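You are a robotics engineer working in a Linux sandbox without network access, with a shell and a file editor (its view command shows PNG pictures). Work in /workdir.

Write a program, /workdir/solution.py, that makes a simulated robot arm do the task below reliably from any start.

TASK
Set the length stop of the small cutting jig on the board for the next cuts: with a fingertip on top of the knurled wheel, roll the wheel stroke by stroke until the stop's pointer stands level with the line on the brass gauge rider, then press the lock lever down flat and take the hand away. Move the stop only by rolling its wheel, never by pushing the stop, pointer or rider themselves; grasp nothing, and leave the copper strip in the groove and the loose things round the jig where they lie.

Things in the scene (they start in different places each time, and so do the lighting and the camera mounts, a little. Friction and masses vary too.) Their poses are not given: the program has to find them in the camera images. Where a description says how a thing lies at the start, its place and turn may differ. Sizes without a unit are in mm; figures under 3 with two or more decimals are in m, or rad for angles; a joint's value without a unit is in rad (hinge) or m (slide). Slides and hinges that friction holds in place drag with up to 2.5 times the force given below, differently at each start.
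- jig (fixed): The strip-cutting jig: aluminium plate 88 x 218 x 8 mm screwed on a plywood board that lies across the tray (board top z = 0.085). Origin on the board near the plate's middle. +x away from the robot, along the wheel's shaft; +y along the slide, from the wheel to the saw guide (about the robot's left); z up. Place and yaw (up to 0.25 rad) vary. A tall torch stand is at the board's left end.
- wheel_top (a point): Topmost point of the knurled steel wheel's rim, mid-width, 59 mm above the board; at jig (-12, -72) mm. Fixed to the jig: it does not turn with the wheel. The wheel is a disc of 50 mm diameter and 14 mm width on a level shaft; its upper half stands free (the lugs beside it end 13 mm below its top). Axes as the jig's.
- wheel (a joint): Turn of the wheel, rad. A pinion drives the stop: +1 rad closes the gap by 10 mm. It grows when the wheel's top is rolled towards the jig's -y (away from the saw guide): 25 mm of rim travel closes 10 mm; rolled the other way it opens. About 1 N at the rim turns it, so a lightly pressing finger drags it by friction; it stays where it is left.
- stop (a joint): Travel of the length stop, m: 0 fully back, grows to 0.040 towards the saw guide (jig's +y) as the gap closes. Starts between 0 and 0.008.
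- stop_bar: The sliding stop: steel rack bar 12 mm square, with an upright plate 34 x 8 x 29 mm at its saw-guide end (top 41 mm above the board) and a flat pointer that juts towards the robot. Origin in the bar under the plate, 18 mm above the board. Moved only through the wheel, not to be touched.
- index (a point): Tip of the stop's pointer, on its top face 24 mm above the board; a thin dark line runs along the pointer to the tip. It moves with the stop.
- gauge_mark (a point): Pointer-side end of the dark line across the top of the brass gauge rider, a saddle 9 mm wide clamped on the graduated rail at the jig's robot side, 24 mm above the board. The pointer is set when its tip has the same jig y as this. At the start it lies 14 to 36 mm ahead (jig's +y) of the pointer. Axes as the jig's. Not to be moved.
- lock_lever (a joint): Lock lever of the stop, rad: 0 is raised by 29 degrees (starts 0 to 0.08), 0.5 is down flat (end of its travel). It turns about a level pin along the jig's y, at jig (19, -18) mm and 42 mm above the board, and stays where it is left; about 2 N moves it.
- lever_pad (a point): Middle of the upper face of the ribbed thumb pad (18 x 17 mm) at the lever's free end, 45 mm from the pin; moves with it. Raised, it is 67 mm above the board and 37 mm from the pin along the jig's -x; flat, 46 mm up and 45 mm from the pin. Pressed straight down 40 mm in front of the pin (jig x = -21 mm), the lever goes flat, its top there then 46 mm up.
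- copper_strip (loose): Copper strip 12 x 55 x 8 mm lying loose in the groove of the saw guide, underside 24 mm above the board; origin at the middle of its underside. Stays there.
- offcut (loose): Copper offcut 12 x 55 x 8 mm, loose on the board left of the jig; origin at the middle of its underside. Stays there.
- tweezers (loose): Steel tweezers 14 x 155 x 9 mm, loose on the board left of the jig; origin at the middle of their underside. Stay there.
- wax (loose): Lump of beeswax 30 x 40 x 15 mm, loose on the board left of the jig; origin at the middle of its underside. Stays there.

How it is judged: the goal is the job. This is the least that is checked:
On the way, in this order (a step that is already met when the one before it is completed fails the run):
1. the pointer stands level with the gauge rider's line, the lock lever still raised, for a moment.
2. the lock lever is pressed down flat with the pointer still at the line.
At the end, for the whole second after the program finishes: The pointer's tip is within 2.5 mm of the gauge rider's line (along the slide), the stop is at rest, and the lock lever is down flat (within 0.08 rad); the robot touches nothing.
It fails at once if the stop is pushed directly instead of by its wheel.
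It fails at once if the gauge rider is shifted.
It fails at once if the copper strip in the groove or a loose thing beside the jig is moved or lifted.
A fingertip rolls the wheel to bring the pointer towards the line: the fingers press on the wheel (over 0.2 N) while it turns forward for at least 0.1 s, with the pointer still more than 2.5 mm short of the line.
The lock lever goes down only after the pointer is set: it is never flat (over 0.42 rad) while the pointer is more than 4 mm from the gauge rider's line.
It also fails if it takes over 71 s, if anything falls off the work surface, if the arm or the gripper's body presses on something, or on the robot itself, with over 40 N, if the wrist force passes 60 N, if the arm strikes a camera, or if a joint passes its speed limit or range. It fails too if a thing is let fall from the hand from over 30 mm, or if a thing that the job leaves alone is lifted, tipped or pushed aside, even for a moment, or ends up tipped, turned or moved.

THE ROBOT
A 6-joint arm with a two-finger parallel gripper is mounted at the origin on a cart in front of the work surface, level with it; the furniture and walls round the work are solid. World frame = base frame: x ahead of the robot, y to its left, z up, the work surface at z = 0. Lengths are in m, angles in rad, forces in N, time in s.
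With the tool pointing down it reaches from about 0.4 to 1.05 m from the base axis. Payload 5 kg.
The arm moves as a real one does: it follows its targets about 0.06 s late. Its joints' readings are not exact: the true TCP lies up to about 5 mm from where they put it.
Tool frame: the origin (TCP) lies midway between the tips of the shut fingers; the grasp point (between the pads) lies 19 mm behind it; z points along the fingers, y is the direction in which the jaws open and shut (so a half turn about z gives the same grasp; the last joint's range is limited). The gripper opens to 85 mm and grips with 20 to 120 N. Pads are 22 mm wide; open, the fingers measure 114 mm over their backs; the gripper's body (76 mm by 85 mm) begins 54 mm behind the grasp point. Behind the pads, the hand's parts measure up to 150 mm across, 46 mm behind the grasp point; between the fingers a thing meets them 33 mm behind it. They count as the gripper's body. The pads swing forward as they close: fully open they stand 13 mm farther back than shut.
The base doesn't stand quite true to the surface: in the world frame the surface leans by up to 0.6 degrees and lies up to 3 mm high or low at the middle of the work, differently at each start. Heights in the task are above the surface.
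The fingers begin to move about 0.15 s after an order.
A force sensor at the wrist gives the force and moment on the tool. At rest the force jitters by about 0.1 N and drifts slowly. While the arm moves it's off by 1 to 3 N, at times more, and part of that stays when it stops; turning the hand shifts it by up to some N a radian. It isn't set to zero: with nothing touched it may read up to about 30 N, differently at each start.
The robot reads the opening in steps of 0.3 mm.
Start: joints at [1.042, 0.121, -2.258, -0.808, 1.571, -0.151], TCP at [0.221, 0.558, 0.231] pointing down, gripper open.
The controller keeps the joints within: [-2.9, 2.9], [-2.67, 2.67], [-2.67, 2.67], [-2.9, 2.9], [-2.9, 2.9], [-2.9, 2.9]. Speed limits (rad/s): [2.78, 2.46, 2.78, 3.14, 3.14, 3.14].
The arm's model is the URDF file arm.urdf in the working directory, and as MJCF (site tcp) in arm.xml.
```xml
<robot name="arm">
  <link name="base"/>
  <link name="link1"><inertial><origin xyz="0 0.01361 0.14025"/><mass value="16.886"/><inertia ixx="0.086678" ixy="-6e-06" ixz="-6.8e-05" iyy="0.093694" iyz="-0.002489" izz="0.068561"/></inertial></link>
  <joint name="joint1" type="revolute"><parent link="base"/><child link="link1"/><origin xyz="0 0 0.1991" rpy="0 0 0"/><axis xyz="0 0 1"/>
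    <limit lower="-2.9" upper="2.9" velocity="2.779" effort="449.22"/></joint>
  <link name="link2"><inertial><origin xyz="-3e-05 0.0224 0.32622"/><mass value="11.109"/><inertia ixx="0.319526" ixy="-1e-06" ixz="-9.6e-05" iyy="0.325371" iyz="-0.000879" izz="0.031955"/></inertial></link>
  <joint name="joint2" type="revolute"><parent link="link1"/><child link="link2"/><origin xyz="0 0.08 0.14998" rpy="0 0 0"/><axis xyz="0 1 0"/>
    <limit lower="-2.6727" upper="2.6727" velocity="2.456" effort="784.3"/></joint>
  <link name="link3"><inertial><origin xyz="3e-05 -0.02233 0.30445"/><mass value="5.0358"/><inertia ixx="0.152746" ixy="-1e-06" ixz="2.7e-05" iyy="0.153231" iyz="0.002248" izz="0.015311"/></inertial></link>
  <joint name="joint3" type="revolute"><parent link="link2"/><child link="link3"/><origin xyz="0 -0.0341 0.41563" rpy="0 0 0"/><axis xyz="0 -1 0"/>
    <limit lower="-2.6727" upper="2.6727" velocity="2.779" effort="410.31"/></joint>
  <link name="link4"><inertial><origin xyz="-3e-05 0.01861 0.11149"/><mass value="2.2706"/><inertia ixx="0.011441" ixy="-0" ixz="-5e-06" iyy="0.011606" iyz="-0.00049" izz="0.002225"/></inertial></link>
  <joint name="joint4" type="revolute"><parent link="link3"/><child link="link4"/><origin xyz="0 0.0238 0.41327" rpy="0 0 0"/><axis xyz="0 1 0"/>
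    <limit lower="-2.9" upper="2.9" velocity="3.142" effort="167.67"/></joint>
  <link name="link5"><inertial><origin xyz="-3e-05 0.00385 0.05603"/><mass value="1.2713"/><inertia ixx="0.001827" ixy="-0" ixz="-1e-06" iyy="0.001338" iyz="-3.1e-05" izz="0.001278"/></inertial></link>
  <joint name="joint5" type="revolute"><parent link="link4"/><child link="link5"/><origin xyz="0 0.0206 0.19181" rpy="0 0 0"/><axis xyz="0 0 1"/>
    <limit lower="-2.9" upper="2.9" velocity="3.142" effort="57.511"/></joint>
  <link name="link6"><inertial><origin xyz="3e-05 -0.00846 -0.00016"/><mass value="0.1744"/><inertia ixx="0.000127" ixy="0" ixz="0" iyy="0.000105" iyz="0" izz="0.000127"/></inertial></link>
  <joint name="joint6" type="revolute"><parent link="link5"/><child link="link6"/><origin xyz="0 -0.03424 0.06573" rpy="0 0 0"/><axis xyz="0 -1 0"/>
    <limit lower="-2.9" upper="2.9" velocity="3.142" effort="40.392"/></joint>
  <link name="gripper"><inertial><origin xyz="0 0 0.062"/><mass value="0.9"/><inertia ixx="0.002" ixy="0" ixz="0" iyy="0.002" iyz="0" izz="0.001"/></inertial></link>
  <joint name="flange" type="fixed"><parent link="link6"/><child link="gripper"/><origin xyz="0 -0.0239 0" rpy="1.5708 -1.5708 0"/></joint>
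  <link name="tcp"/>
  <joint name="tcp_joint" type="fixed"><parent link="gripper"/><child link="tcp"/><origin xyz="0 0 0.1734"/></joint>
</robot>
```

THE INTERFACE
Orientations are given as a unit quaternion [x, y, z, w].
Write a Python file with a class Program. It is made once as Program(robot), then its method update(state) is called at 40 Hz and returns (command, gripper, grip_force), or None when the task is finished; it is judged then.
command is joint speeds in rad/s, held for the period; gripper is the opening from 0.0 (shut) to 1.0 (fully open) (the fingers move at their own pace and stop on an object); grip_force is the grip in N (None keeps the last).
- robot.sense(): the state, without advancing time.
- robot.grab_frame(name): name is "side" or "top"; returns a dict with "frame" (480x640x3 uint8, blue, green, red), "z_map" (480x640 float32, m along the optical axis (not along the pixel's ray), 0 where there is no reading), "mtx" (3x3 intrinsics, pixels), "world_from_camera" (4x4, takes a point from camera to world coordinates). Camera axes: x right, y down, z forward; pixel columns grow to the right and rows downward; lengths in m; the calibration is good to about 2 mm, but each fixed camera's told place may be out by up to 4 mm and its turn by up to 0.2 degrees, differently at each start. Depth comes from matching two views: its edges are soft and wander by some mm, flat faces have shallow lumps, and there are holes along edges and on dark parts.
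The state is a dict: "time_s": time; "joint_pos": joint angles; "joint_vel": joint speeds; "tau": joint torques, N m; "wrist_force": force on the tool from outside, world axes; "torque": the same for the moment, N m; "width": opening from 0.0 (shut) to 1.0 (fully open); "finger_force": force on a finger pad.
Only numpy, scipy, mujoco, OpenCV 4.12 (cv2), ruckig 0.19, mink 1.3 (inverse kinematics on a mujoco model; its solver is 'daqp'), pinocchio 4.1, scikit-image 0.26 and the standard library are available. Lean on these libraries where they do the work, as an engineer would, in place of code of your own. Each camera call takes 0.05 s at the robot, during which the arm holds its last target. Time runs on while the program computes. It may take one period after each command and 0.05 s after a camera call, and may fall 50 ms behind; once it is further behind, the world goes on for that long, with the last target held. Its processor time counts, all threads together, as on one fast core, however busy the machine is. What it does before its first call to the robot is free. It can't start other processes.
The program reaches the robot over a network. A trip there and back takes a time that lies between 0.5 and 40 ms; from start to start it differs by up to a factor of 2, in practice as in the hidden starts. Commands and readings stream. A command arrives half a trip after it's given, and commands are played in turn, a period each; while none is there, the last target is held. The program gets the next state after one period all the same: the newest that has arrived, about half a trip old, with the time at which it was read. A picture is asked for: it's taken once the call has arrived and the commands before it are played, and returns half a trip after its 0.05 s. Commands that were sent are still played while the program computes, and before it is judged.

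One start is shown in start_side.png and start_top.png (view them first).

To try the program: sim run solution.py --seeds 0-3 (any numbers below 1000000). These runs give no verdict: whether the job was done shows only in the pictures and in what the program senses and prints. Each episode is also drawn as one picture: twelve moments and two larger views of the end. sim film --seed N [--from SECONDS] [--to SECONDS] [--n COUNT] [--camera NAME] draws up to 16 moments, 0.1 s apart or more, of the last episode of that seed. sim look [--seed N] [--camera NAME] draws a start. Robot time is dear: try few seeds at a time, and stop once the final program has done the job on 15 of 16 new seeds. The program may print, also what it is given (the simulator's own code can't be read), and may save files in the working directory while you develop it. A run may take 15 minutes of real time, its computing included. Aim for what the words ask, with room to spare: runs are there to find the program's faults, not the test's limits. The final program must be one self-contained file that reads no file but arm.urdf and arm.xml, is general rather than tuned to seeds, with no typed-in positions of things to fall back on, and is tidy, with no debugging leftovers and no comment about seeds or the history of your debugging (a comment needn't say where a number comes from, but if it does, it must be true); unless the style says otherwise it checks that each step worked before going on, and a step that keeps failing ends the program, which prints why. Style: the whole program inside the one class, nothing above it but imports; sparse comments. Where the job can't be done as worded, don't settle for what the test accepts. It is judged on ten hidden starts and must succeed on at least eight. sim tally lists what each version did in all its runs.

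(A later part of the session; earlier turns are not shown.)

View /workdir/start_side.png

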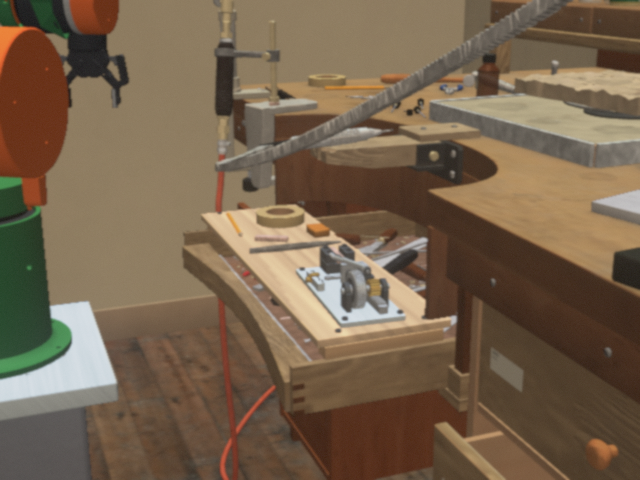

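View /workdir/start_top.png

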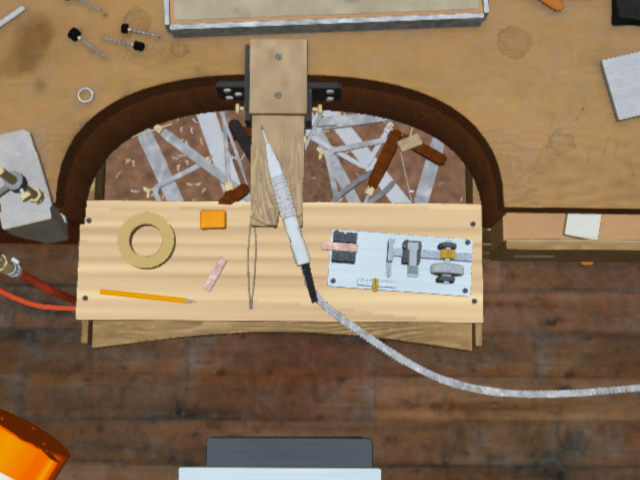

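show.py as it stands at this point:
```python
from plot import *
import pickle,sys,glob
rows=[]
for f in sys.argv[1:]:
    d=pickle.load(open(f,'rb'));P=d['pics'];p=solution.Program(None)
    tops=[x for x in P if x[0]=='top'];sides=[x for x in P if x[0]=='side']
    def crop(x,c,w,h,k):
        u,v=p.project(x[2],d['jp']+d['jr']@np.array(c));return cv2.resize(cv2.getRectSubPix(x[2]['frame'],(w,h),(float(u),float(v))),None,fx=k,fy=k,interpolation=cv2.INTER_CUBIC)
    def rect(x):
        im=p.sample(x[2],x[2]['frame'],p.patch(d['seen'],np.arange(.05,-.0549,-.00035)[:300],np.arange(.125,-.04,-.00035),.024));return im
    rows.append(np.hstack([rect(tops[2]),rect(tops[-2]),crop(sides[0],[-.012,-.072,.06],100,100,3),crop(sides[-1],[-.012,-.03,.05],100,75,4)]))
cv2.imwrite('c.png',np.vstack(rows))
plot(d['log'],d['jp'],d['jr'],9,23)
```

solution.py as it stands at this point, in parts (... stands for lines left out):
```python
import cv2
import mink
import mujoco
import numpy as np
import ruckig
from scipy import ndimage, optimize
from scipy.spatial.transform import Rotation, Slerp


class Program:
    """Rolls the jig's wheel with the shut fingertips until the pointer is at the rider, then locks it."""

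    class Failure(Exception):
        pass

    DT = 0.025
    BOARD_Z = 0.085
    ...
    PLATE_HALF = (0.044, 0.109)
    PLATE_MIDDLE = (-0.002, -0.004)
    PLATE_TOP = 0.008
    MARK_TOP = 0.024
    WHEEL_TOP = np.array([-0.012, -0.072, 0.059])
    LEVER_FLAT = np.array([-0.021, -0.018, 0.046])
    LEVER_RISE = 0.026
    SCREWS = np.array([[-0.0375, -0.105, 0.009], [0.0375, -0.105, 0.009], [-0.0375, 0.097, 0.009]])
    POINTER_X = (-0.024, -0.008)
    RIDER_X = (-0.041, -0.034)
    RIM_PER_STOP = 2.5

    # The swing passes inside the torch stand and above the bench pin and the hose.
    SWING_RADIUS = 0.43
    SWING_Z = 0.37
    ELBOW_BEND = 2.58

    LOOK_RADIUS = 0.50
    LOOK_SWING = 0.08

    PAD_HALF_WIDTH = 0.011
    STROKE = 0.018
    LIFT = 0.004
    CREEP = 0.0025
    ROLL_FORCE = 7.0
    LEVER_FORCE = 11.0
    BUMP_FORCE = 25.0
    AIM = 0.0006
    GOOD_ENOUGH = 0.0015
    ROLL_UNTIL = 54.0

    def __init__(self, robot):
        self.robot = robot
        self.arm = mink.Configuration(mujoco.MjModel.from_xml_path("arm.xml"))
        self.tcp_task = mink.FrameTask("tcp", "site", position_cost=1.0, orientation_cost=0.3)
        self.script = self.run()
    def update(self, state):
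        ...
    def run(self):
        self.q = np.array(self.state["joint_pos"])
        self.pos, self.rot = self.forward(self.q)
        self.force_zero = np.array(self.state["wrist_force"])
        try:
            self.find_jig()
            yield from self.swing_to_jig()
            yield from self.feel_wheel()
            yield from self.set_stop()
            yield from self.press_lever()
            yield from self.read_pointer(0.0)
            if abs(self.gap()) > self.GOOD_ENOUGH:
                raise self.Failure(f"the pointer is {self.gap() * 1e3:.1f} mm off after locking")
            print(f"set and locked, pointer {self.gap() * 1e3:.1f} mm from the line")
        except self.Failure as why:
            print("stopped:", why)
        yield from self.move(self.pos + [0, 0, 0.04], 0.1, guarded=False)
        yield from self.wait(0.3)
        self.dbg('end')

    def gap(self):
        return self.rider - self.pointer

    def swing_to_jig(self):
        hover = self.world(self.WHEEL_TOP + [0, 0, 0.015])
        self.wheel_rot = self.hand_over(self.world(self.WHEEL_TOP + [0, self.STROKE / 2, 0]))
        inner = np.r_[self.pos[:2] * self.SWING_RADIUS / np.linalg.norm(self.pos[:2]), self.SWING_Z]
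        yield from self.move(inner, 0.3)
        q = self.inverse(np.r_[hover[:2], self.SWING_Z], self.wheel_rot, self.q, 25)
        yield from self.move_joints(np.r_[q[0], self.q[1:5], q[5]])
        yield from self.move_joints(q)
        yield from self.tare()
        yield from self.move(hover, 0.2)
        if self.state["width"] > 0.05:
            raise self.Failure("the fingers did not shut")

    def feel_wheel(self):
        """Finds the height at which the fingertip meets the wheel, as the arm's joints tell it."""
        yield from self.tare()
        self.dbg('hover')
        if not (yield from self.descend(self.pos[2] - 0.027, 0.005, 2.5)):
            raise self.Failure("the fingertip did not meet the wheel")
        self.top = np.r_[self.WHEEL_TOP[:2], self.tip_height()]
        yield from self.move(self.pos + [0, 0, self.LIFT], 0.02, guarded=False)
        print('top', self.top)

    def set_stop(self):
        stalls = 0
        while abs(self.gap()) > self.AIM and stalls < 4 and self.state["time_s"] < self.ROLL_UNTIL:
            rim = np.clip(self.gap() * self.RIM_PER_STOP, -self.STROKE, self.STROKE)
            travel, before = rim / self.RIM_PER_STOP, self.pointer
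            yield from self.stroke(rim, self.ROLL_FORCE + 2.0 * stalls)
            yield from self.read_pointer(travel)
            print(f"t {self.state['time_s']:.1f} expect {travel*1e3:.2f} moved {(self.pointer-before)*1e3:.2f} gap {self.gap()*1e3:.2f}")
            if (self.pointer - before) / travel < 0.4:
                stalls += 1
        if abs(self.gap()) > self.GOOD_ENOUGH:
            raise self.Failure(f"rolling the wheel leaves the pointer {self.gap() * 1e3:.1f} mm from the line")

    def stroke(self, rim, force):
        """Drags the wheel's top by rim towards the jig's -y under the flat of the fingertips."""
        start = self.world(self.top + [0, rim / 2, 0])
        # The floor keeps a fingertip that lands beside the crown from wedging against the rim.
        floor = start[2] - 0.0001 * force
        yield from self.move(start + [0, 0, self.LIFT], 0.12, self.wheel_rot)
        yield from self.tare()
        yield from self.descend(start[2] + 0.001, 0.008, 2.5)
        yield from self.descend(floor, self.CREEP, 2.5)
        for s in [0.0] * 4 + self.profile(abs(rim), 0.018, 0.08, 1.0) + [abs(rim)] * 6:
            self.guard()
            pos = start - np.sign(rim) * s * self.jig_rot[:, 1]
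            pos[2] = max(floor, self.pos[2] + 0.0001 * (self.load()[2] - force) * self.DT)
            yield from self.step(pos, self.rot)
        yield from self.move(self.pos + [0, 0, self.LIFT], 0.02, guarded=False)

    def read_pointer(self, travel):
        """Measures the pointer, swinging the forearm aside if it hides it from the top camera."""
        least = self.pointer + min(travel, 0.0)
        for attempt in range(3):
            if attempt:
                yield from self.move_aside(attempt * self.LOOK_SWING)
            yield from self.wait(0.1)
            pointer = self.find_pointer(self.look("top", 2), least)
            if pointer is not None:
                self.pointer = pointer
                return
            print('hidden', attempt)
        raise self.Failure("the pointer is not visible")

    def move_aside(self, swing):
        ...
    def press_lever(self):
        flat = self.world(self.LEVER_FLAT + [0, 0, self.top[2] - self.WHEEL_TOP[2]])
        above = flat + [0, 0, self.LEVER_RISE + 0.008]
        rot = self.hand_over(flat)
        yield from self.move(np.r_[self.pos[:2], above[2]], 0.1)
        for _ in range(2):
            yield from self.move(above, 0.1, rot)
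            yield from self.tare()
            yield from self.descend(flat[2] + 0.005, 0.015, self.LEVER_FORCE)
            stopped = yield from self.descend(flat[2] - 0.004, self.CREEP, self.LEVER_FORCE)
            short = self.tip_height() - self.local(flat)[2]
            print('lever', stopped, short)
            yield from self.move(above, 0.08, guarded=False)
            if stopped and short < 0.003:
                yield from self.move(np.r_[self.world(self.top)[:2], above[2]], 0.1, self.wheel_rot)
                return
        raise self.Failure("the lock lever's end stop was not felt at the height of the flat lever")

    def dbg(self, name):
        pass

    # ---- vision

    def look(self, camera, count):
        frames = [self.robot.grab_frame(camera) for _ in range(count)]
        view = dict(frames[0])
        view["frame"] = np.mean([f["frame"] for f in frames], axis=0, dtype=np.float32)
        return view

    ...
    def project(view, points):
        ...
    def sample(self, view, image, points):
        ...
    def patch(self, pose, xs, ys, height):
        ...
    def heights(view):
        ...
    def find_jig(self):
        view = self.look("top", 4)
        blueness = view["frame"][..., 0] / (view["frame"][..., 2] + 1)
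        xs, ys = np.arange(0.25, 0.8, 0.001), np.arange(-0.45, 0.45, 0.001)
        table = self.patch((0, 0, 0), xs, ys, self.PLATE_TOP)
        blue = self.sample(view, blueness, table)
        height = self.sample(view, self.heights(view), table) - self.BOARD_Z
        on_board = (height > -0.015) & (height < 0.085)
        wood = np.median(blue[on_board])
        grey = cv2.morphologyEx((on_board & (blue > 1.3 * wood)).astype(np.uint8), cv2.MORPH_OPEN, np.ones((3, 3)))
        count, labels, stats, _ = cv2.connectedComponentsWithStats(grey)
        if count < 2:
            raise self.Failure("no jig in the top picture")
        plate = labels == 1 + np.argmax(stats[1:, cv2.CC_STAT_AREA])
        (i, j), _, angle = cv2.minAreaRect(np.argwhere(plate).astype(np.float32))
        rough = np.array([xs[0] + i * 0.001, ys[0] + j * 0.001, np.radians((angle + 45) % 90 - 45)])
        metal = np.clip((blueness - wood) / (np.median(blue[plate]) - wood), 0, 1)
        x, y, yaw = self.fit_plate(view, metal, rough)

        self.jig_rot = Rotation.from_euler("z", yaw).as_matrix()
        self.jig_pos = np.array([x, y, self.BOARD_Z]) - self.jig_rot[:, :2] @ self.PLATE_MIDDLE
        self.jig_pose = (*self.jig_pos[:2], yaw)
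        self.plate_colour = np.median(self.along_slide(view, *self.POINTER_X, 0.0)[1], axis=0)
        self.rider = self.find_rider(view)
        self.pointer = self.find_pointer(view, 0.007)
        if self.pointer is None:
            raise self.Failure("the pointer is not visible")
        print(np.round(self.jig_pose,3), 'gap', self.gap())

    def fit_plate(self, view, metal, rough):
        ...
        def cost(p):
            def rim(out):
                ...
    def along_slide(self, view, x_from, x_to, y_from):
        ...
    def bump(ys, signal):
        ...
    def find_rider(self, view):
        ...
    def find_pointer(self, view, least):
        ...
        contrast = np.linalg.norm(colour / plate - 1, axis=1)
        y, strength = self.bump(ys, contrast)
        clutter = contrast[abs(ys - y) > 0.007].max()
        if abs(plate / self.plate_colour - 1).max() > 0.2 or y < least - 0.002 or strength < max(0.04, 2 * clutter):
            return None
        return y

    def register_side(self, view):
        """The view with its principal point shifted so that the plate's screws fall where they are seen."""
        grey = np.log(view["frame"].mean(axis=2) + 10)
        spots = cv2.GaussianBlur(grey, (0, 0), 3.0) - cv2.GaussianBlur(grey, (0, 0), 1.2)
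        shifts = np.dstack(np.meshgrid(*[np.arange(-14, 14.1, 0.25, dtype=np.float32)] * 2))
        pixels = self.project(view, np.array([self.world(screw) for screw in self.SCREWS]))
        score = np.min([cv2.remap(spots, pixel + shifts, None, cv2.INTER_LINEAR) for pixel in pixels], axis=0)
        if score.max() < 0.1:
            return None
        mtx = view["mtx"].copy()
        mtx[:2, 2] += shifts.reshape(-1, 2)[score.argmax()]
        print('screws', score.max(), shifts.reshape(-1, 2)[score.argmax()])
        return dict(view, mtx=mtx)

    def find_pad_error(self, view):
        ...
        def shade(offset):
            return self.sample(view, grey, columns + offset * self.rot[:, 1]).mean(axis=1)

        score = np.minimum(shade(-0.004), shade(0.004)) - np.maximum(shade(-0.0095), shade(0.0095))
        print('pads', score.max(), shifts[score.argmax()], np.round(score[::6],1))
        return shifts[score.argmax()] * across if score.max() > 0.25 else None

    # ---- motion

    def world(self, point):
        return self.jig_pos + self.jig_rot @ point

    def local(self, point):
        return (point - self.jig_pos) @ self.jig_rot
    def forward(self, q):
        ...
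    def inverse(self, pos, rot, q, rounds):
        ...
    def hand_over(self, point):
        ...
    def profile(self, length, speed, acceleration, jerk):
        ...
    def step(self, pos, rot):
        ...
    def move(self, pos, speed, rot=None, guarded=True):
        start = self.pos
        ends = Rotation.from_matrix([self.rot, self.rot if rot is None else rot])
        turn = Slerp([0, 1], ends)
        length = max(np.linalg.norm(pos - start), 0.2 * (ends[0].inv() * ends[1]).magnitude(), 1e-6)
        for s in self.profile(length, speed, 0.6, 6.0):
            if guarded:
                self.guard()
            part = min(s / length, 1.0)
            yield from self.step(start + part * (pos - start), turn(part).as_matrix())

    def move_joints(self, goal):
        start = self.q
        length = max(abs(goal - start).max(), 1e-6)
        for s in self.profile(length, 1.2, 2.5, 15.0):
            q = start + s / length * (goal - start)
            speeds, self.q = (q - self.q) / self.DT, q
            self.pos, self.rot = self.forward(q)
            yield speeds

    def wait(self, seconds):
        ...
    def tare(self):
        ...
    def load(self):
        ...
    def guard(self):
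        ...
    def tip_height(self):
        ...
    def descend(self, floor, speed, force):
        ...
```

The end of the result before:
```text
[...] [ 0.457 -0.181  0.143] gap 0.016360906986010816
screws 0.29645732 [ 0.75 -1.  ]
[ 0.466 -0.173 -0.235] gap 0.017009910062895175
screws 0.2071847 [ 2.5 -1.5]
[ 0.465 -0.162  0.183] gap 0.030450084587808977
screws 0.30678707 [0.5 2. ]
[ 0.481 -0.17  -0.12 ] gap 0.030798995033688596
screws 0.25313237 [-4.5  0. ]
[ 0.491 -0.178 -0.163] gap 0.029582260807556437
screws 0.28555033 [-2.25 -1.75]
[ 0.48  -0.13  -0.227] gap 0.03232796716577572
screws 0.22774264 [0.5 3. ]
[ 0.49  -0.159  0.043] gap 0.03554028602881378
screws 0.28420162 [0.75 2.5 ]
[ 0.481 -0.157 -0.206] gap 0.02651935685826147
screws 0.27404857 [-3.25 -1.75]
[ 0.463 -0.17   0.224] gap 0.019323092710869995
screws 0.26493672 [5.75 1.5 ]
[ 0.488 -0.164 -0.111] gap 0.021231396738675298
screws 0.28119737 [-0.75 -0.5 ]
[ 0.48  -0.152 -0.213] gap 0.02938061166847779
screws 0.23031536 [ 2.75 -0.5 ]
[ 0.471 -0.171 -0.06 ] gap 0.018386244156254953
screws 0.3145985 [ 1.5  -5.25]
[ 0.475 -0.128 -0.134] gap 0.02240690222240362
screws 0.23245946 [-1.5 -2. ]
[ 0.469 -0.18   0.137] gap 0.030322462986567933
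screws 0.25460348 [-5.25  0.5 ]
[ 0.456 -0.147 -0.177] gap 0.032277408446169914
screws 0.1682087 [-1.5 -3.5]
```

```bash
cd /workdir; python3 - <<'E'
import re
s=open('solution.py').read()
a=s.index("    def register_side");b=s.index("    # ---- motion")
s=s[:a]+s[b:]
s=re.sub(r"    SCREWS = .*\n","",s).replace("    PAD_HALF_WIDTH = 0.011\n","")
a=s.index("    def feel_wheel");b=s.index("    def stroke")
s=s[:a]+'''    def feel_wheel(self):
        """Finds the height at which the fingertip meets the wheel, as the arm's joints tell it."""
        for shift in (0.0, 0.008, -0.008):
            expected = self.world(self.WHEEL_TOP + [shift, 0, 0])
            yield from self.move(np.r_[self.pos[:2], expected[2] + self.HOVER], 0.05)
            yield from self.move(expected + [0, 0, self.HOVER], 0.05, self.wheel_rot)
            yield from self.tare()
            if (yield from self.descend(expected[2] - 0.012, 0.005, 3.5)):
                self.jig_pos = self.world([shift, 0, 0])
                self.top = np.r_[self.WHEEL_TOP[:2], self.tip_height()]
                yield from self.lift()
                return
        raise self.Failure("the fingertip did not meet the wheel")

    def set_stop(self):
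        stalls = 0
        while abs(self.gap()) > self.AIM and stalls < 4 and self.state["time_s"] < self.ROLL_UNTIL:
            rim = np.clip(self.gap() * self.RIM_PER_STOP, -self.STROKE, self.STROKE)
            travel, before = rim / self.RIM_PER_STOP, self.pointer
            pressed = yield from self.stroke(rim, self.ROLL_FORCE + 2.0 * stalls)
            yield from self.read_pointer(travel)
            if (self.pointer - before) / travel < 0.3:
                stalls += 1
                if not pressed:
                    yield from self.feel_wheel()
        if abs(self.gap()) > self.GOOD_ENOUGH:
            raise self.Failure(f"rolling the wheel leaves the pointer {self.gap() * 1e3:.1f} mm from the line")

'''+s[b:]
s=s.replace('''under the flat of the fingertips."""''','''under the fingertips; True if they bore on it."""''')
s=s.replace('''        for s in [0.0] * 4''','''        pressed = False
        for s in [0.0] * 4''').replace('''            pos = start - np.sign''','''            pressed |= self.load()[2] > force / 2
            pos = start - np.sign''')
s=s.replace('''        yield from self.move(self.pos + [0, 0, self.LIFT], 0.02, guarded=False)
''','''        yield from self.lift()
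        return pressed

    def lift(self):
        yield from self.move(self.pos + [0, 0, self.LIFT], 0.02, guarded=False)
''')
s=s.replace("self.WHEEL_TOP + [0, 0, 0.015]","self.WHEEL_TOP + [0, 0, self.HOVER]").replace("    LIFT = 0.004","    HOVER = 0.014\n    LIFT = 0.004").replace("ROLL_UNTIL = 54.0","ROLL_UNTIL = 50.0")
s=s.replace("        for _ in range(2):\n            yield from self.move(above","        for force in (self.LEVER_FORCE, 1.5 * self.LEVER_FORCE):\n            yield from self.move(above").replace("0.015, self.LEVER_FORCE)","0.015, force)").replace("self.CREEP, self.LEVER_FORCE)","self.CREEP, force)")
s=s.replace("            q = start + s / length","            self.guard()\n            q = start + s / length")
s=s.replace("            self.find_jig()\n","            yield from self.survey()\n")
s=s.replace('''    def swing_to_jig''','''    def survey(self):
        for _ in range(2):
            try:
                return self.find_jig()
            except self.Failure:
                yield from self.wait(0.2)
        self.find_jig()

    def swing_to_jig''')
s=re.sub(r" *print\((?!\"stopped|f\"set and).*\n","",s)
s=re.sub(r" *self.dbg\(.*\n","",s).replace("    def dbg(self, name):\n        pass\n\n","")
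s=s.replace('self.look("top", ','self.look(').replace("def look(self, camera, count)","def look(self, count)").replace("grab_frame(camera)",'grab_frame("top")')
s=s.replace('''    ELBOW_BEND = 2.58

    LOOK_RADIUS''','''    ELBOW_BEND = 2.58
    LOOK_RADIUS''')
open('solution.py','w').write(s)
E
cat > mkdev.sh <<'E'
#!/bin/bash
# dev.py = solution.py plus logging; args: injected x, y error (m), force look-aside
sed 's/^class Program:/class Base:/' solution.py > dev.py
cat >> dev.py <<F


import pickle
class Program(Base):
    def __init__(s, r):
        super().__init__(r); s.log=[]; s.pics=[]; s.hide=False
    def keep(s,c,v): s.pics.append((c,s.state['time_s'],dict(v,frame=(v['frame']+0.).astype(np.uint8),z_map=None),s.q.copy()))
    def look(s, n):
        v=super().look(n); s.keep('top',v); return v
    def find_jig(s):
        super().find_jig(); s.jig_pos=s.world([$1,$2,0]); print(np.round(s.jig_pose,3), 'gap %.1f'%(s.gap()*1e3))
    def feel_wheel(s):
        s.keep('side',s.robot.grab_frame('side')); yield from super().feel_wheel(); print('top',s.top[2])
    def read_pointer(s,t):
        s.hide=$3; b=s.pointer; yield from super().read_pointer(t); print('t %.1f expect %.2f moved %.2f gap %.2f'%(s.state['time_s'],t*1e3,(s.pointer-b)*1e3,s.gap()*1e3))
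    def find_pointer(s,v,l):
        y=super().find_pointer(v,l)
        if y is None: print('hidden')
        if s.hide: s.hide=False; return None
        return y
    def tip_height(s):
        h=super().tip_height(); print('tip %.1f q3 %.3f'%(h*1e3,s.q[2])); return h
    def update(s, st):
        out=super().update(st)
        s.log.append((st,s.q.copy(),s.pos.copy(),s.force_zero))
        if out is None:
            s.keep('top',s.robot.grab_frame('top'));s.keep('side',s.robot.grab_frame('side'))
            name='logs/%d.pkl'%int(s.pics[0][2]['world_from_camera'][:3,3].sum()*1e7%100000); print(name)
            pickle.dump(dict(log=s.log,pics=s.pics,jr=s.jig_rot,jp=s.jig_pos,seen=s.jig_pose),open(name,'wb'))
        return out
F
E
./mkdev.sh 0.007 0.004 False; sim run dev.py --seeds 2; ./mkdev.sh -0.013 -0.004 True; sim run dev.py --seeds 3;  ./mkdev.sh 0 0 True; sim run dev.py --seeds 10;  ./mkdev.sh 0 0 False; sim run dev.py --seeds 12
```

```text
seed 2: ran (38.93 s)
  peaks (forces smoothed over 0.04 s; joint_speed as a share of its limit): {'wrist_N': 19.08, 'joint_speed': 0.45}
  printed:
    [ 0.481 -0.157 -0.206] gap 26.5
    tip 54.2 q3 -2.533
    top 0.05418053425703097
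    t 14.4 expect 7.20 moved 6.52 gap 20.00
    t 18.3 expect 7.20 moved 5.21 gap 14.79
    t 22.2 expect 7.20 moved 6.11 gap 8.68
    t 26.1 expect 7.20 moved 6.05 gap 2.63
    t 29.3 expect 2.63 moved 2.22 gap 0.41
    tip 41.8 q3 -2.562
    t 36.4 expect 0.00 moved 0.03 gap 0.38
    set and locked, pointer 0.4 mm from the line
    logs/12499.pkl
seed 2 drawn, picture: /workdir/pics/film_21_2.png
1 run
seed 3: ran (54.58 s)
  peaks (forces smoothed over 0.04 s; joint_speed as a share of its limit): {'wrist_N': 15.41, 'joint_speed': 0.45}
  printed:
    [ 0.49  -0.159  0.043] gap 35.5
    tip 53.1 q3 -2.504
    top 0.05307131072947641
    t 15.4 expect 7.20 moved 5.46 gap 30.08
    t 20.4 expect 7.20 moved 6.16 gap 23.93
    t 25.3 expect 7.20 moved 5.85 gap 18.08
    t 30.2 expect 7.20 moved 6.09 gap 11.99
    t 35.1 expect 7.20 moved 6.21 gap 5.78
    t 39.9 expect 5.78 moved 4.80 gap 0.98
    t 43.9 expect 0.98 moved 1.14 gap -0.16
    tip 40.9 q3 -2.568
    t 52.1 expect 0.00 moved 0.02 gap -0.19
    set and locked, pointer -0.2 mm from the line
    logs/23447.pkl
seed 3 drawn, picture: /workdir/pics/film_22_3.png
1 run
seed 10: ran (44.16 s)
  peaks (forces smoothed over 0.04 s; joint_speed as a share of its limit): {'wrist_N': 17.84, 'joint_speed': 0.45}
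  printed:
    [ 0.456 -0.147 -0.177] gap 32.3
    tip 57.4 q3 -2.563
    top 0.05738455755855833
    t 14.4 expect 7.20 moved 7.03 gap 25.25
    t 19.2 expect 7.20 moved 6.53 gap 18.72
    t 24.1 expect 7.20 moved 6.41 gap 12.31
    t 28.9 expect 7.20 moved 6.58 gap 5.73
    t 33.5 expect 5.73 moved 5.19 gap 0.54
    tip 45.1 q3 -2.570
    t 41.7 expect 0.00 moved -0.00 gap 0.54
    set and locked, pointer 0.5 mm from the line
    logs/22053.pkl
seed 10 drawn, picture: /workdir/pics/film_23_10.png
1 run
seed 12: ran (37.94 s)
  peaks (forces smoothed over 0.04 s; joint_speed as a share of its limit): {'wrist_N': 18.66, 'joint_speed': 0.45}
  printed:
    [ 0.491 -0.178 -0.163] gap 29.6
    tip 58.1 q3 -2.493
    top 0.05809375329575895
    t 13.6 expect 7.20 moved 7.18 gap 22.40
    t 17.5 expect 7.20 moved 7.08 gap 15.32
    t 21.4 expect 7.20 moved 7.16 gap 8.17
    t 25.3 expect 7.20 moved 7.13 gap 1.03
    t 28.2 expect 1.03 moved 0.85 gap 0.18
    tip 45.5 q3 -2.555
    t 35.5 expect 0.00 moved -0.01 gap 0.19
    set and locked, pointer 0.2 mm from the line
    logs/88012.pkl
seed 12 drawn, picture: /workdir/pics/film_24_12.png
1 run
```

View /workdir/pics/film_23_10.png

```bash
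cd /workdir; python3 show.py logs/12499.pkl logs/88012.pkl logs/22053.pkl logs/23447.pkl; cat solution.py
```

View /workdir/c.png

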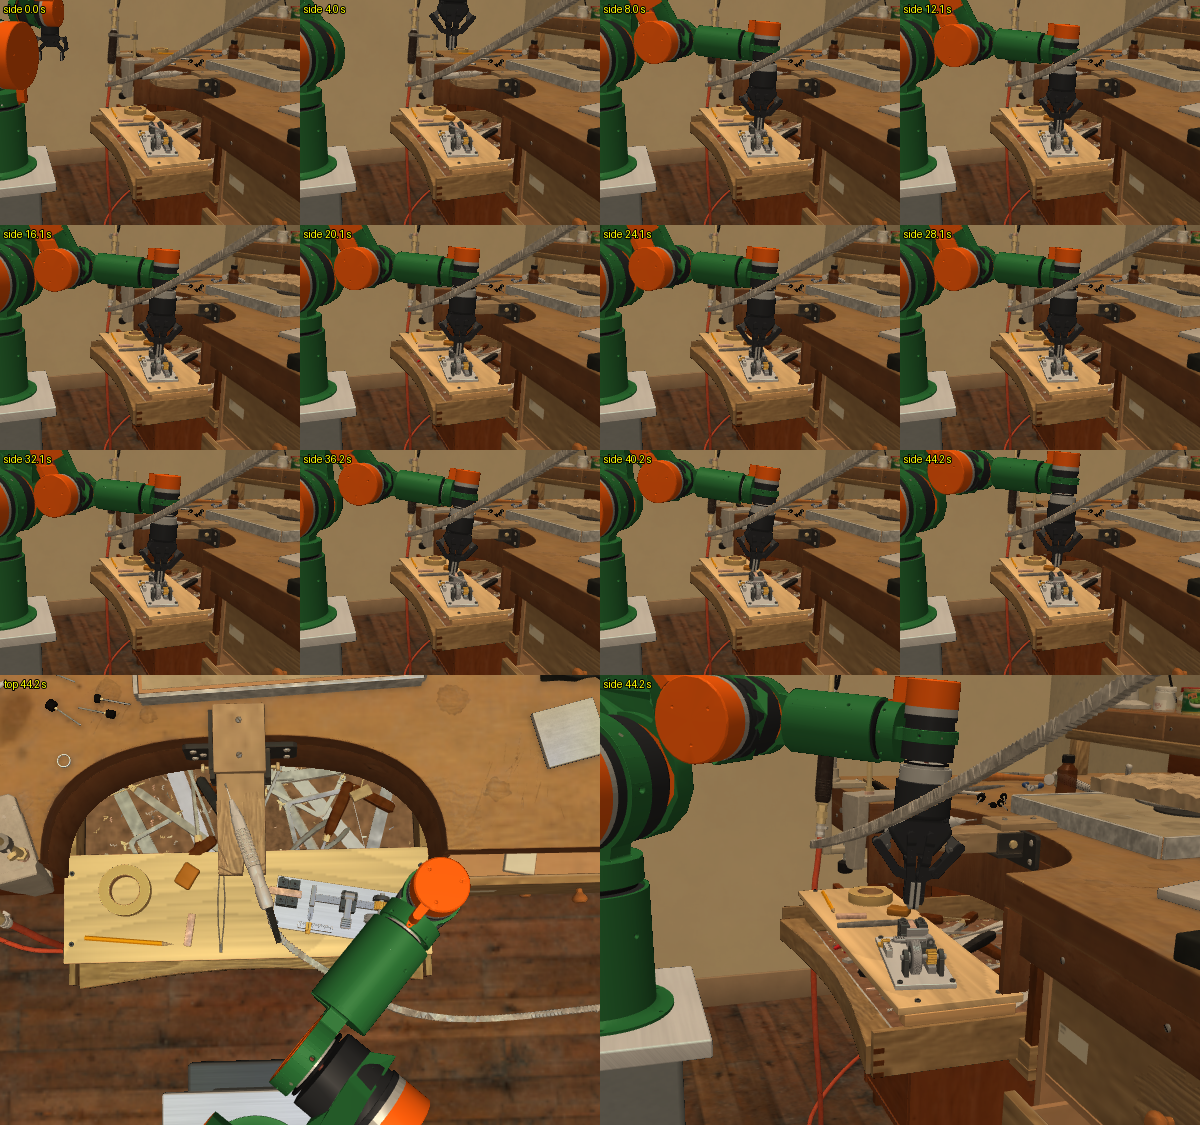

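```text
import cv2
import mink
import mujoco
import numpy as np
import ruckig
from scipy import ndimage, optimize
from scipy.spatial.transform import Rotation, Slerp


class Program:
    """Rolls the jig's wheel with the shut fingertips until the pointer is at the rider, then locks it."""

    class Failure(Exception):
        pass

    DT = 0.025
    BOARD_Z = 0.085

    # Jig frame, m.
    PLATE_HALF = (0.044, 0.109)
    PLATE_MIDDLE = (-0.002, -0.004)
    PLATE_TOP = 0.008
    MARK_TOP = 0.024
    WHEEL_TOP = np.array([-0.012, -0.072, 0.059])
    LEVER_FLAT = np.array([-0.021, -0.018, 0.046])
    LEVER_RISE = 0.026
    POINTER_X = (-0.024, -0.008)
    RIDER_X = (-0.041, -0.034)
    RIM_PER_STOP = 2.5

    # The swing passes inside the torch stand and above the bench pin and the hose.
    SWING_RADIUS = 0.43
    SWING_Z = 0.37
    ELBOW_BEND = 2.58
    LOOK_RADIUS = 0.50
    LOOK_SWING = 0.08

    STROKE = 0.018
    HOVER = 0.014
    LIFT = 0.004
    CREEP = 0.0025
    ROLL_FORCE = 7.0
    LEVER_FORCE = 11.0
    BUMP_FORCE = 25.0
    AIM = 0.0006
    GOOD_ENOUGH = 0.0015
    ROLL_UNTIL = 50.0

    def __init__(self, robot):
        self.robot = robot
        self.arm = mink.Configuration(mujoco.MjModel.from_xml_path("arm.xml"))
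        self.tcp_task = mink.FrameTask("tcp", "site", position_cost=1.0, orientation_cost=0.3)
        self.script = self.run()

    def update(self, state):
        self.state = state
        try:
            return next(self.script), 0.0, 60.0
        except StopIteration:
            return None

    # ---- the job

    def run(self):
        self.q = np.array(self.state["joint_pos"])
        self.pos, self.rot = self.forward(self.q)
        self.force_zero = np.array(self.state["wrist_force"])
        try:
            yield from self.survey()
            yield from self.swing_to_jig()
            yield from self.feel_wheel()
            yield from self.set_stop()
            yield from self.press_lever()
            yield from self.read_pointer(0.0)
            if abs(self.gap()) > self.GOOD_ENOUGH:
                raise self.Failure(f"the pointer is {self.gap() * 1e3:.1f} mm off after locking")
            print(f"set and locked, pointer {self.gap() * 1e3:.1f} mm from the line")
        except self.Failure as why:
            print("stopped:", why)
        yield from self.move(self.pos + [0, 0, 0.04], 0.1, guarded=False)
        yield from self.wait(0.3)

    def gap(self):
        return self.rider - self.pointer

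    def survey(self):
        for _ in range(2):
            try:
                return self.find_jig()
            except self.Failure:
                yield from self.wait(0.2)
        self.find_jig()

    def swing_to_jig(self):
        hover = self.world(self.WHEEL_TOP + [0, 0, self.HOVER])
        self.wheel_rot = self.hand_over(self.world(self.WHEEL_TOP + [0, self.STROKE / 2, 0]))
        inner = np.r_[self.pos[:2] * self.SWING_RADIUS / np.linalg.norm(self.pos[:2]), self.SWING_Z]
        yield from self.move(inner, 0.3)
        q = self.inverse(np.r_[hover[:2], self.SWING_Z], self.wheel_rot, self.q, 25)
        yield from self.move_joints(np.r_[q[0], self.q[1:5], q[5]])
        yield from self.move_joints(q)
        yield from self.tare()
        yield from self.move(hover, 0.2)
        if self.state["width"] > 0.05:
            raise self.Failure("the fingers did not shut")

    def feel_wheel(self):
        """Finds the height at which the fingertip meets the wheel, as the arm's joints tell it."""
        for shift in (0.0, 0.008, -0.008):
            expected = self.world(self.WHEEL_TOP + [shift, 0, 0])
            yield from self.move(np.r_[self.pos[:2], expected[2] + self.HOVER], 0.05)
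            yield from self.move(expected + [0, 0, self.HOVER], 0.05, self.wheel_rot)
            yield from self.tare()
            if (yield from self.descend(expected[2] - 0.012, 0.005, 3.5)):
                self.jig_pos = self.world([shift, 0, 0])
                self.top = np.r_[self.WHEEL_TOP[:2], self.tip_height()]
                yield from self.lift()
                return
        raise self.Failure("the fingertip did not meet the wheel")

    def set_stop(self):
        stalls = 0
        while abs(self.gap()) > self.AIM and stalls < 4 and self.state["time_s"] < self.ROLL_UNTIL:
            rim = np.clip(self.gap() * self.RIM_PER_STOP, -self.STROKE, self.STROKE)
            travel, before = rim / self.RIM_PER_STOP, self.pointer
            pressed = yield from self.stroke(rim, self.ROLL_FORCE + 2.0 * stalls)
            yield from self.read_pointer(travel)
            if (self.pointer - before) / travel < 0.3:
                stalls += 1
                if not pressed:
                    yield from self.feel_wheel()
        if abs(self.gap()) > self.GOOD_ENOUGH:
            raise self.Failure(f"rolling the wheel leaves the pointer {self.gap() * 1e3:.1f} mm from the line")

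    def stroke(self, rim, force):
        """Drags the wheel's top by rim towards the jig's -y under the fingertips; True if they bore on it."""
        start = self.world(self.top + [0, rim / 2, 0])
        # The floor keeps a fingertip that lands beside the crown from wedging against the rim.
        floor = start[2] - 0.0001 * force
        yield from self.move(start + [0, 0, self.LIFT], 0.12, self.wheel_rot)
        yield from self.tare()
        yield from self.descend(start[2] + 0.001, 0.008, 2.5)
        yield from self.descend(floor, self.CREEP, 2.5)
        pressed = False
        for s in [0.0] * 4 + self.profile(abs(rim), 0.018, 0.08, 1.0) + [abs(rim)] * 6:
            self.guard()
            pressed |= self.load()[2] > force / 2
            pos = start - np.sign(rim) * s * self.jig_rot[:, 1]
            pos[2] = max(floor, self.pos[2] + 0.0001 * (self.load()[2] - force) * self.DT)
            yield from self.step(pos, self.rot)
        yield from self.lift()
        return pressed

    def lift(self):
        yield from self.move(self.pos + [0, 0, self.LIFT], 0.02, guarded=False)

    def read_pointer(self, travel):
        """Measures the pointer, swinging the forearm aside if it hides it from the top camera."""
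        least = self.pointer + min(travel, 0.0)
        for attempt in range(3):
            if attempt:
                yield from self.move_aside(attempt * self.LOOK_SWING)
            yield from self.wait(0.1)
            pointer = self.find_pointer(self.look(2), least)
            if pointer is not None:
                self.pointer = pointer
                return
        raise self.Failure("the pointer is not visible")

    def move_aside(self, swing):
        # Drawing in as well as swinging keeps the hand off the bench's corner.
        x, y, z = self.world(self.top)
        radius, bearing = min(np.hypot(x, y), self.LOOK_RADIUS), np.arctan2(y, x) - swing
        aside = [radius * np.cos(bearing), radius * np.sin(bearing), max(self.pos[2], z + 1.5 * self.LIFT)]
        yield from self.move(np.array(aside), 0.15, self.wheel_rot)

    def press_lever(self):
        flat = self.world(self.LEVER_FLAT + [0, 0, self.top[2] - self.WHEEL_TOP[2]])
        above = flat + [0, 0, self.LEVER_RISE + 0.008]
        rot = self.hand_over(flat)
        yield from self.move(np.r_[self.pos[:2], above[2]], 0.1)
        for force in (self.LEVER_FORCE, 1.5 * self.LEVER_FORCE):
            yield from self.move(above, 0.1, rot)
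            yield from self.tare()
            yield from self.descend(flat[2] + 0.005, 0.015, force)
            stopped = yield from self.descend(flat[2] - 0.004, self.CREEP, force)
            short = self.tip_height() - self.local(flat)[2]
            yield from self.move(above, 0.08, guarded=False)
            if stopped and short < 0.003:
                yield from self.move(np.r_[self.world(self.top)[:2], above[2]], 0.1, self.wheel_rot)
                return
        raise self.Failure("the lock lever's end stop was not felt at the height of the flat lever")

    # ---- vision

    def look(self, count):
        frames = [self.robot.grab_frame("top") for _ in range(count)]
        view = dict(frames[0])
        view["frame"] = np.mean([f["frame"] for f in frames], axis=0, dtype=np.float32)
        return view

    @staticmethod
    def project(view, points):
        pose = view["world_from_camera"]
        ray = (points - pose[:3, 3]) @ pose[:3, :3] @ view["mtx"].T
        return (ray[..., :2] / ray[..., 2:]).astype(np.float32)

    def sample(self, view, image, points):
        return cv2.remap(image, self.project(view, points), None, cv2.INTER_LINEAR)

    def patch(self, pose, xs, ys, height):
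        """World points of a level grid in the frame pose = (x, y, yaw), at a height above the board."""
        x, y = np.meshgrid(xs, ys, indexing="ij")
        c, s = np.cos(pose[2]), np.sin(pose[2])
        return np.dstack([pose[0] + c * x - s * y, pose[1] + s * x + c * y, np.full(x.shape, self.BOARD_Z + height)])

    @staticmethod
    def heights(view):
        v, u = np.indices(view["z_map"].shape)
        pose = view["world_from_camera"]
        a, b, c = pose[2, :3] @ np.linalg.inv(view["mtx"])
        return (pose[2, 3] + view["z_map"] * (a * u + b * v + c)).astype(np.float32)

    def find_jig(self):
        view = self.look(4)
        blueness = view["frame"][..., 0] / (view["frame"][..., 2] + 1)
        xs, ys = np.arange(0.25, 0.8, 0.001), np.arange(-0.45, 0.45, 0.001)
        table = self.patch((0, 0, 0), xs, ys, self.PLATE_TOP)
        blue = self.sample(view, blueness, table)
        height = self.sample(view, self.heights(view), table) - self.BOARD_Z
        on_board = (height > -0.015) & (height < 0.085)
        wood = np.median(blue[on_board])
        grey = cv2.morphologyEx((on_board & (blue > 1.3 * wood)).astype(np.uint8), cv2.MORPH_OPEN, np.ones((3, 3)))
        count, labels, stats, _ = cv2.connectedComponentsWithStats(grey)
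        if count < 2:
            raise self.Failure("no jig in the top picture")
        plate = labels == 1 + np.argmax(stats[1:, cv2.CC_STAT_AREA])
        (i, j), _, angle = cv2.minAreaRect(np.argwhere(plate).astype(np.float32))
        rough = np.array([xs[0] + i * 0.001, ys[0] + j * 0.001, np.radians((angle + 45) % 90 - 45)])
        metal = np.clip((blueness - wood) / (np.median(blue[plate]) - wood), 0, 1)
        x, y, yaw = self.fit_plate(view, metal, rough)

        self.jig_rot = Rotation.from_euler("z", yaw).as_matrix()
        self.jig_pos = np.array([x, y, self.BOARD_Z]) - self.jig_rot[:, :2] @ self.PLATE_MIDDLE
        self.jig_pose = (*self.jig_pos[:2], yaw)
        self.plate_colour = np.median(self.along_slide(view, *self.POINTER_X, 0.0)[1], axis=0)
        self.rider = self.find_rider(view)
        self.pointer = self.find_pointer(view, 0.007)
        if self.pointer is None:
            raise self.Failure("the pointer is not visible")

    def fit_plate(self, view, metal, rough):
        """Fits the long edges and the wheel end of the plate; its other end may be hidden."""
        half_x, half_y = self.PLATE_HALF
        band = np.array([0.001, 0.002, 0.003])
        along = np.arange(-0.1, 0.06, 0.002)
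        across = np.r_[np.arange(-0.04, 0, 0.001), np.arange(0.028, 0.04, 0.001)]
        unit = np.array([0.001, 0.001, 0.01])

        def cost(p):
            def rim(out):
                edges = [(half_x + out, along), (-half_x - out, along), (across, -half_y - out)]
                return np.mean([self.sample(view, metal, self.patch(rough + p * unit, *e, self.PLATE_TOP)).mean()
                                for e in edges])
            return rim(band) - rim(-band)

        slide = np.array([-np.sin(rough[2]), np.cos(rough[2]), 0])
        start = min((slide * t for t in range(-24, 25, 2)), key=cost)
        fit = optimize.minimize(cost, start, method="Nelder-Mead", options={
            "initial_simplex": np.vstack([start, start + np.eye(3)]), "xatol": 0.05, "fatol": 1e-3})
        if fit.fun > -0.65:
            raise self.Failure("the jig's plate does not fit the top picture")
        return rough + fit.x * unit

    def along_slide(self, view, x_from, x_to, y_from):
        ys = np.arange(y_from, 0.062, 0.00025)
        points = self.patch(self.jig_pose, np.arange(x_from, x_to, 0.0005), ys, self.MARK_TOP)
        return ys, self.sample(view, view["frame"], points).mean(axis=0)

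    @staticmethod
    def bump(ys, signal):
        """Middle and height of the strongest bump about 8 mm wide."""
        smooth = ndimage.uniform_filter1d(signal, 31)
        k = np.argmax(smooth)
        weight = np.clip(signal - 0.3 * smooth[k], 0, None) * (abs(ys - ys[k]) < 0.007)
        return weight @ ys / (weight.sum() + 1e-9), smooth[k]

    def find_rider(self, view):
        ys, colour = self.along_slide(view, *self.RIDER_X, 0.0)
        gold = 1 - colour[:, 0] / (colour[:, 2] + 1)
        y, strength = self.bump(ys, gold - np.median(gold))
        if strength < 0.25:
            raise self.Failure("the gauge rider is not visible")
        return y

    def find_pointer(self, view, least):
        """Jig y of the pointer, known to be past least; None unless it stands alone on bare plate."""
        ys, colour = self.along_slide(view, *self.POINTER_X, least - 0.009)
        plate = np.median(colour, axis=0)
        contrast = np.linalg.norm(colour / plate - 1, axis=1)
        y, strength = self.bump(ys, contrast)
        clutter = contrast[abs(ys - y) > 0.007].max()
        if abs(plate / self.plate_colour - 1).max() > 0.2 or y < least - 0.002 or strength < max(0.04, 2 * clutter):
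            return None
        return y

    # ---- motion

    def world(self, point):
        return self.jig_pos + self.jig_rot @ point

    def local(self, point):
        return (point - self.jig_pos) @ self.jig_rot

    def forward(self, q):
        self.arm.update(q)
        tcp = self.arm.get_transform_frame_to_world("tcp", "site")
        return tcp.translation().copy(), tcp.rotation().as_matrix()

    def inverse(self, pos, rot, q, rounds):
        self.arm.update(q)
        self.tcp_task.set_target(mink.SE3.from_rotation_and_translation(mink.SO3.from_matrix(rot), pos))
        for _ in range(rounds):
            change = mink.solve_ik(self.arm, [self.tcp_task], 1.0, "daqp", damping=1e-8, limits=[])
            self.arm.integrate_inplace(change, 0.2 / max(0.2, abs(change).max()))
        return self.arm.q.copy()

    def hand_over(self, point):
        """Hand down, jaws along the jig's x, leaning away from the base as far as the elbow needs."""
        down = np.array([[0, -1, 0], [-1, 0, 0], [0, 0, -1]])
        q = self.q
        for lean in np.radians(np.arange(0, 21, 2)):
            rot = self.jig_rot @ Rotation.from_euler("y", lean).as_matrix() @ down
            q = self.inverse(point, rot, q, 20 if lean == 0 else 3)
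            if abs(q[2]) < self.ELBOW_BEND:
                return rot
        raise self.Failure("the jig is out of the arm's reach")

    def profile(self, length, speed, acceleration, jerk):
        request, path = ruckig.InputParameter(1), ruckig.Trajectory(1)
        request.current_position, request.target_position = [0.0], [length]
        request.max_velocity, request.max_acceleration, request.max_jerk = [speed], [acceleration], [jerk]
        ruckig.Ruckig(1).calculate(request, path)
        return [path.at_time(t)[0][0] for t in np.arange(self.DT, path.duration, self.DT)] + [length]

    def step(self, pos, rot):
        q = self.inverse(pos, rot, self.q, 2)
        speeds = (q - self.q) / self.DT
        self.q, self.pos, self.rot = q, pos, rot
        yield speeds

    def move(self, pos, speed, rot=None, guarded=True):
        start = self.pos
        ends = Rotation.from_matrix([self.rot, self.rot if rot is None else rot])
        turn = Slerp([0, 1], ends)
        length = max(np.linalg.norm(pos - start), 0.2 * (ends[0].inv() * ends[1]).magnitude(), 1e-6)
        for s in self.profile(length, speed, 0.6, 6.0):
            if guarded:
                self.guard()
            part = min(s / length, 1.0)
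            yield from self.step(start + part * (pos - start), turn(part).as_matrix())

    def move_joints(self, goal):
        start = self.q
        length = max(abs(goal - start).max(), 1e-6)
        for s in self.profile(length, 1.2, 2.5, 15.0):
            self.guard()
            q = start + s / length * (goal - start)
            speeds, self.q = (q - self.q) / self.DT, q
            self.pos, self.rot = self.forward(q)
            yield speeds

    def wait(self, seconds):
        for _ in range(round(seconds / self.DT)):
            yield np.zeros(6)

    def tare(self):
        yield from self.wait(0.15)
        readings = []
        for _ in range(4):
            yield from self.wait(self.DT)
            readings.append(self.state["wrist_force"])
        self.force_zero = np.mean(readings, axis=0)

    def load(self):
        return self.state["wrist_force"] - self.force_zero

    def guard(self):
        if np.linalg.norm(self.load()) > self.BUMP_FORCE:
            raise self.Failure("the hand met an unexpected force")

    def tip_height(self):
        return self.local(self.forward(self.state["joint_pos"])[0])[2]

    def descend(self, floor, speed, force):
        """Goes down to floor; True if the force is met first."""
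        while self.load()[2] < force:
            if self.pos[2] <= floor:
                return False
            yield from self.step(np.r_[self.pos[:2], max(floor, self.pos[2] - speed * self.DT)], self.rot)
        return True
```

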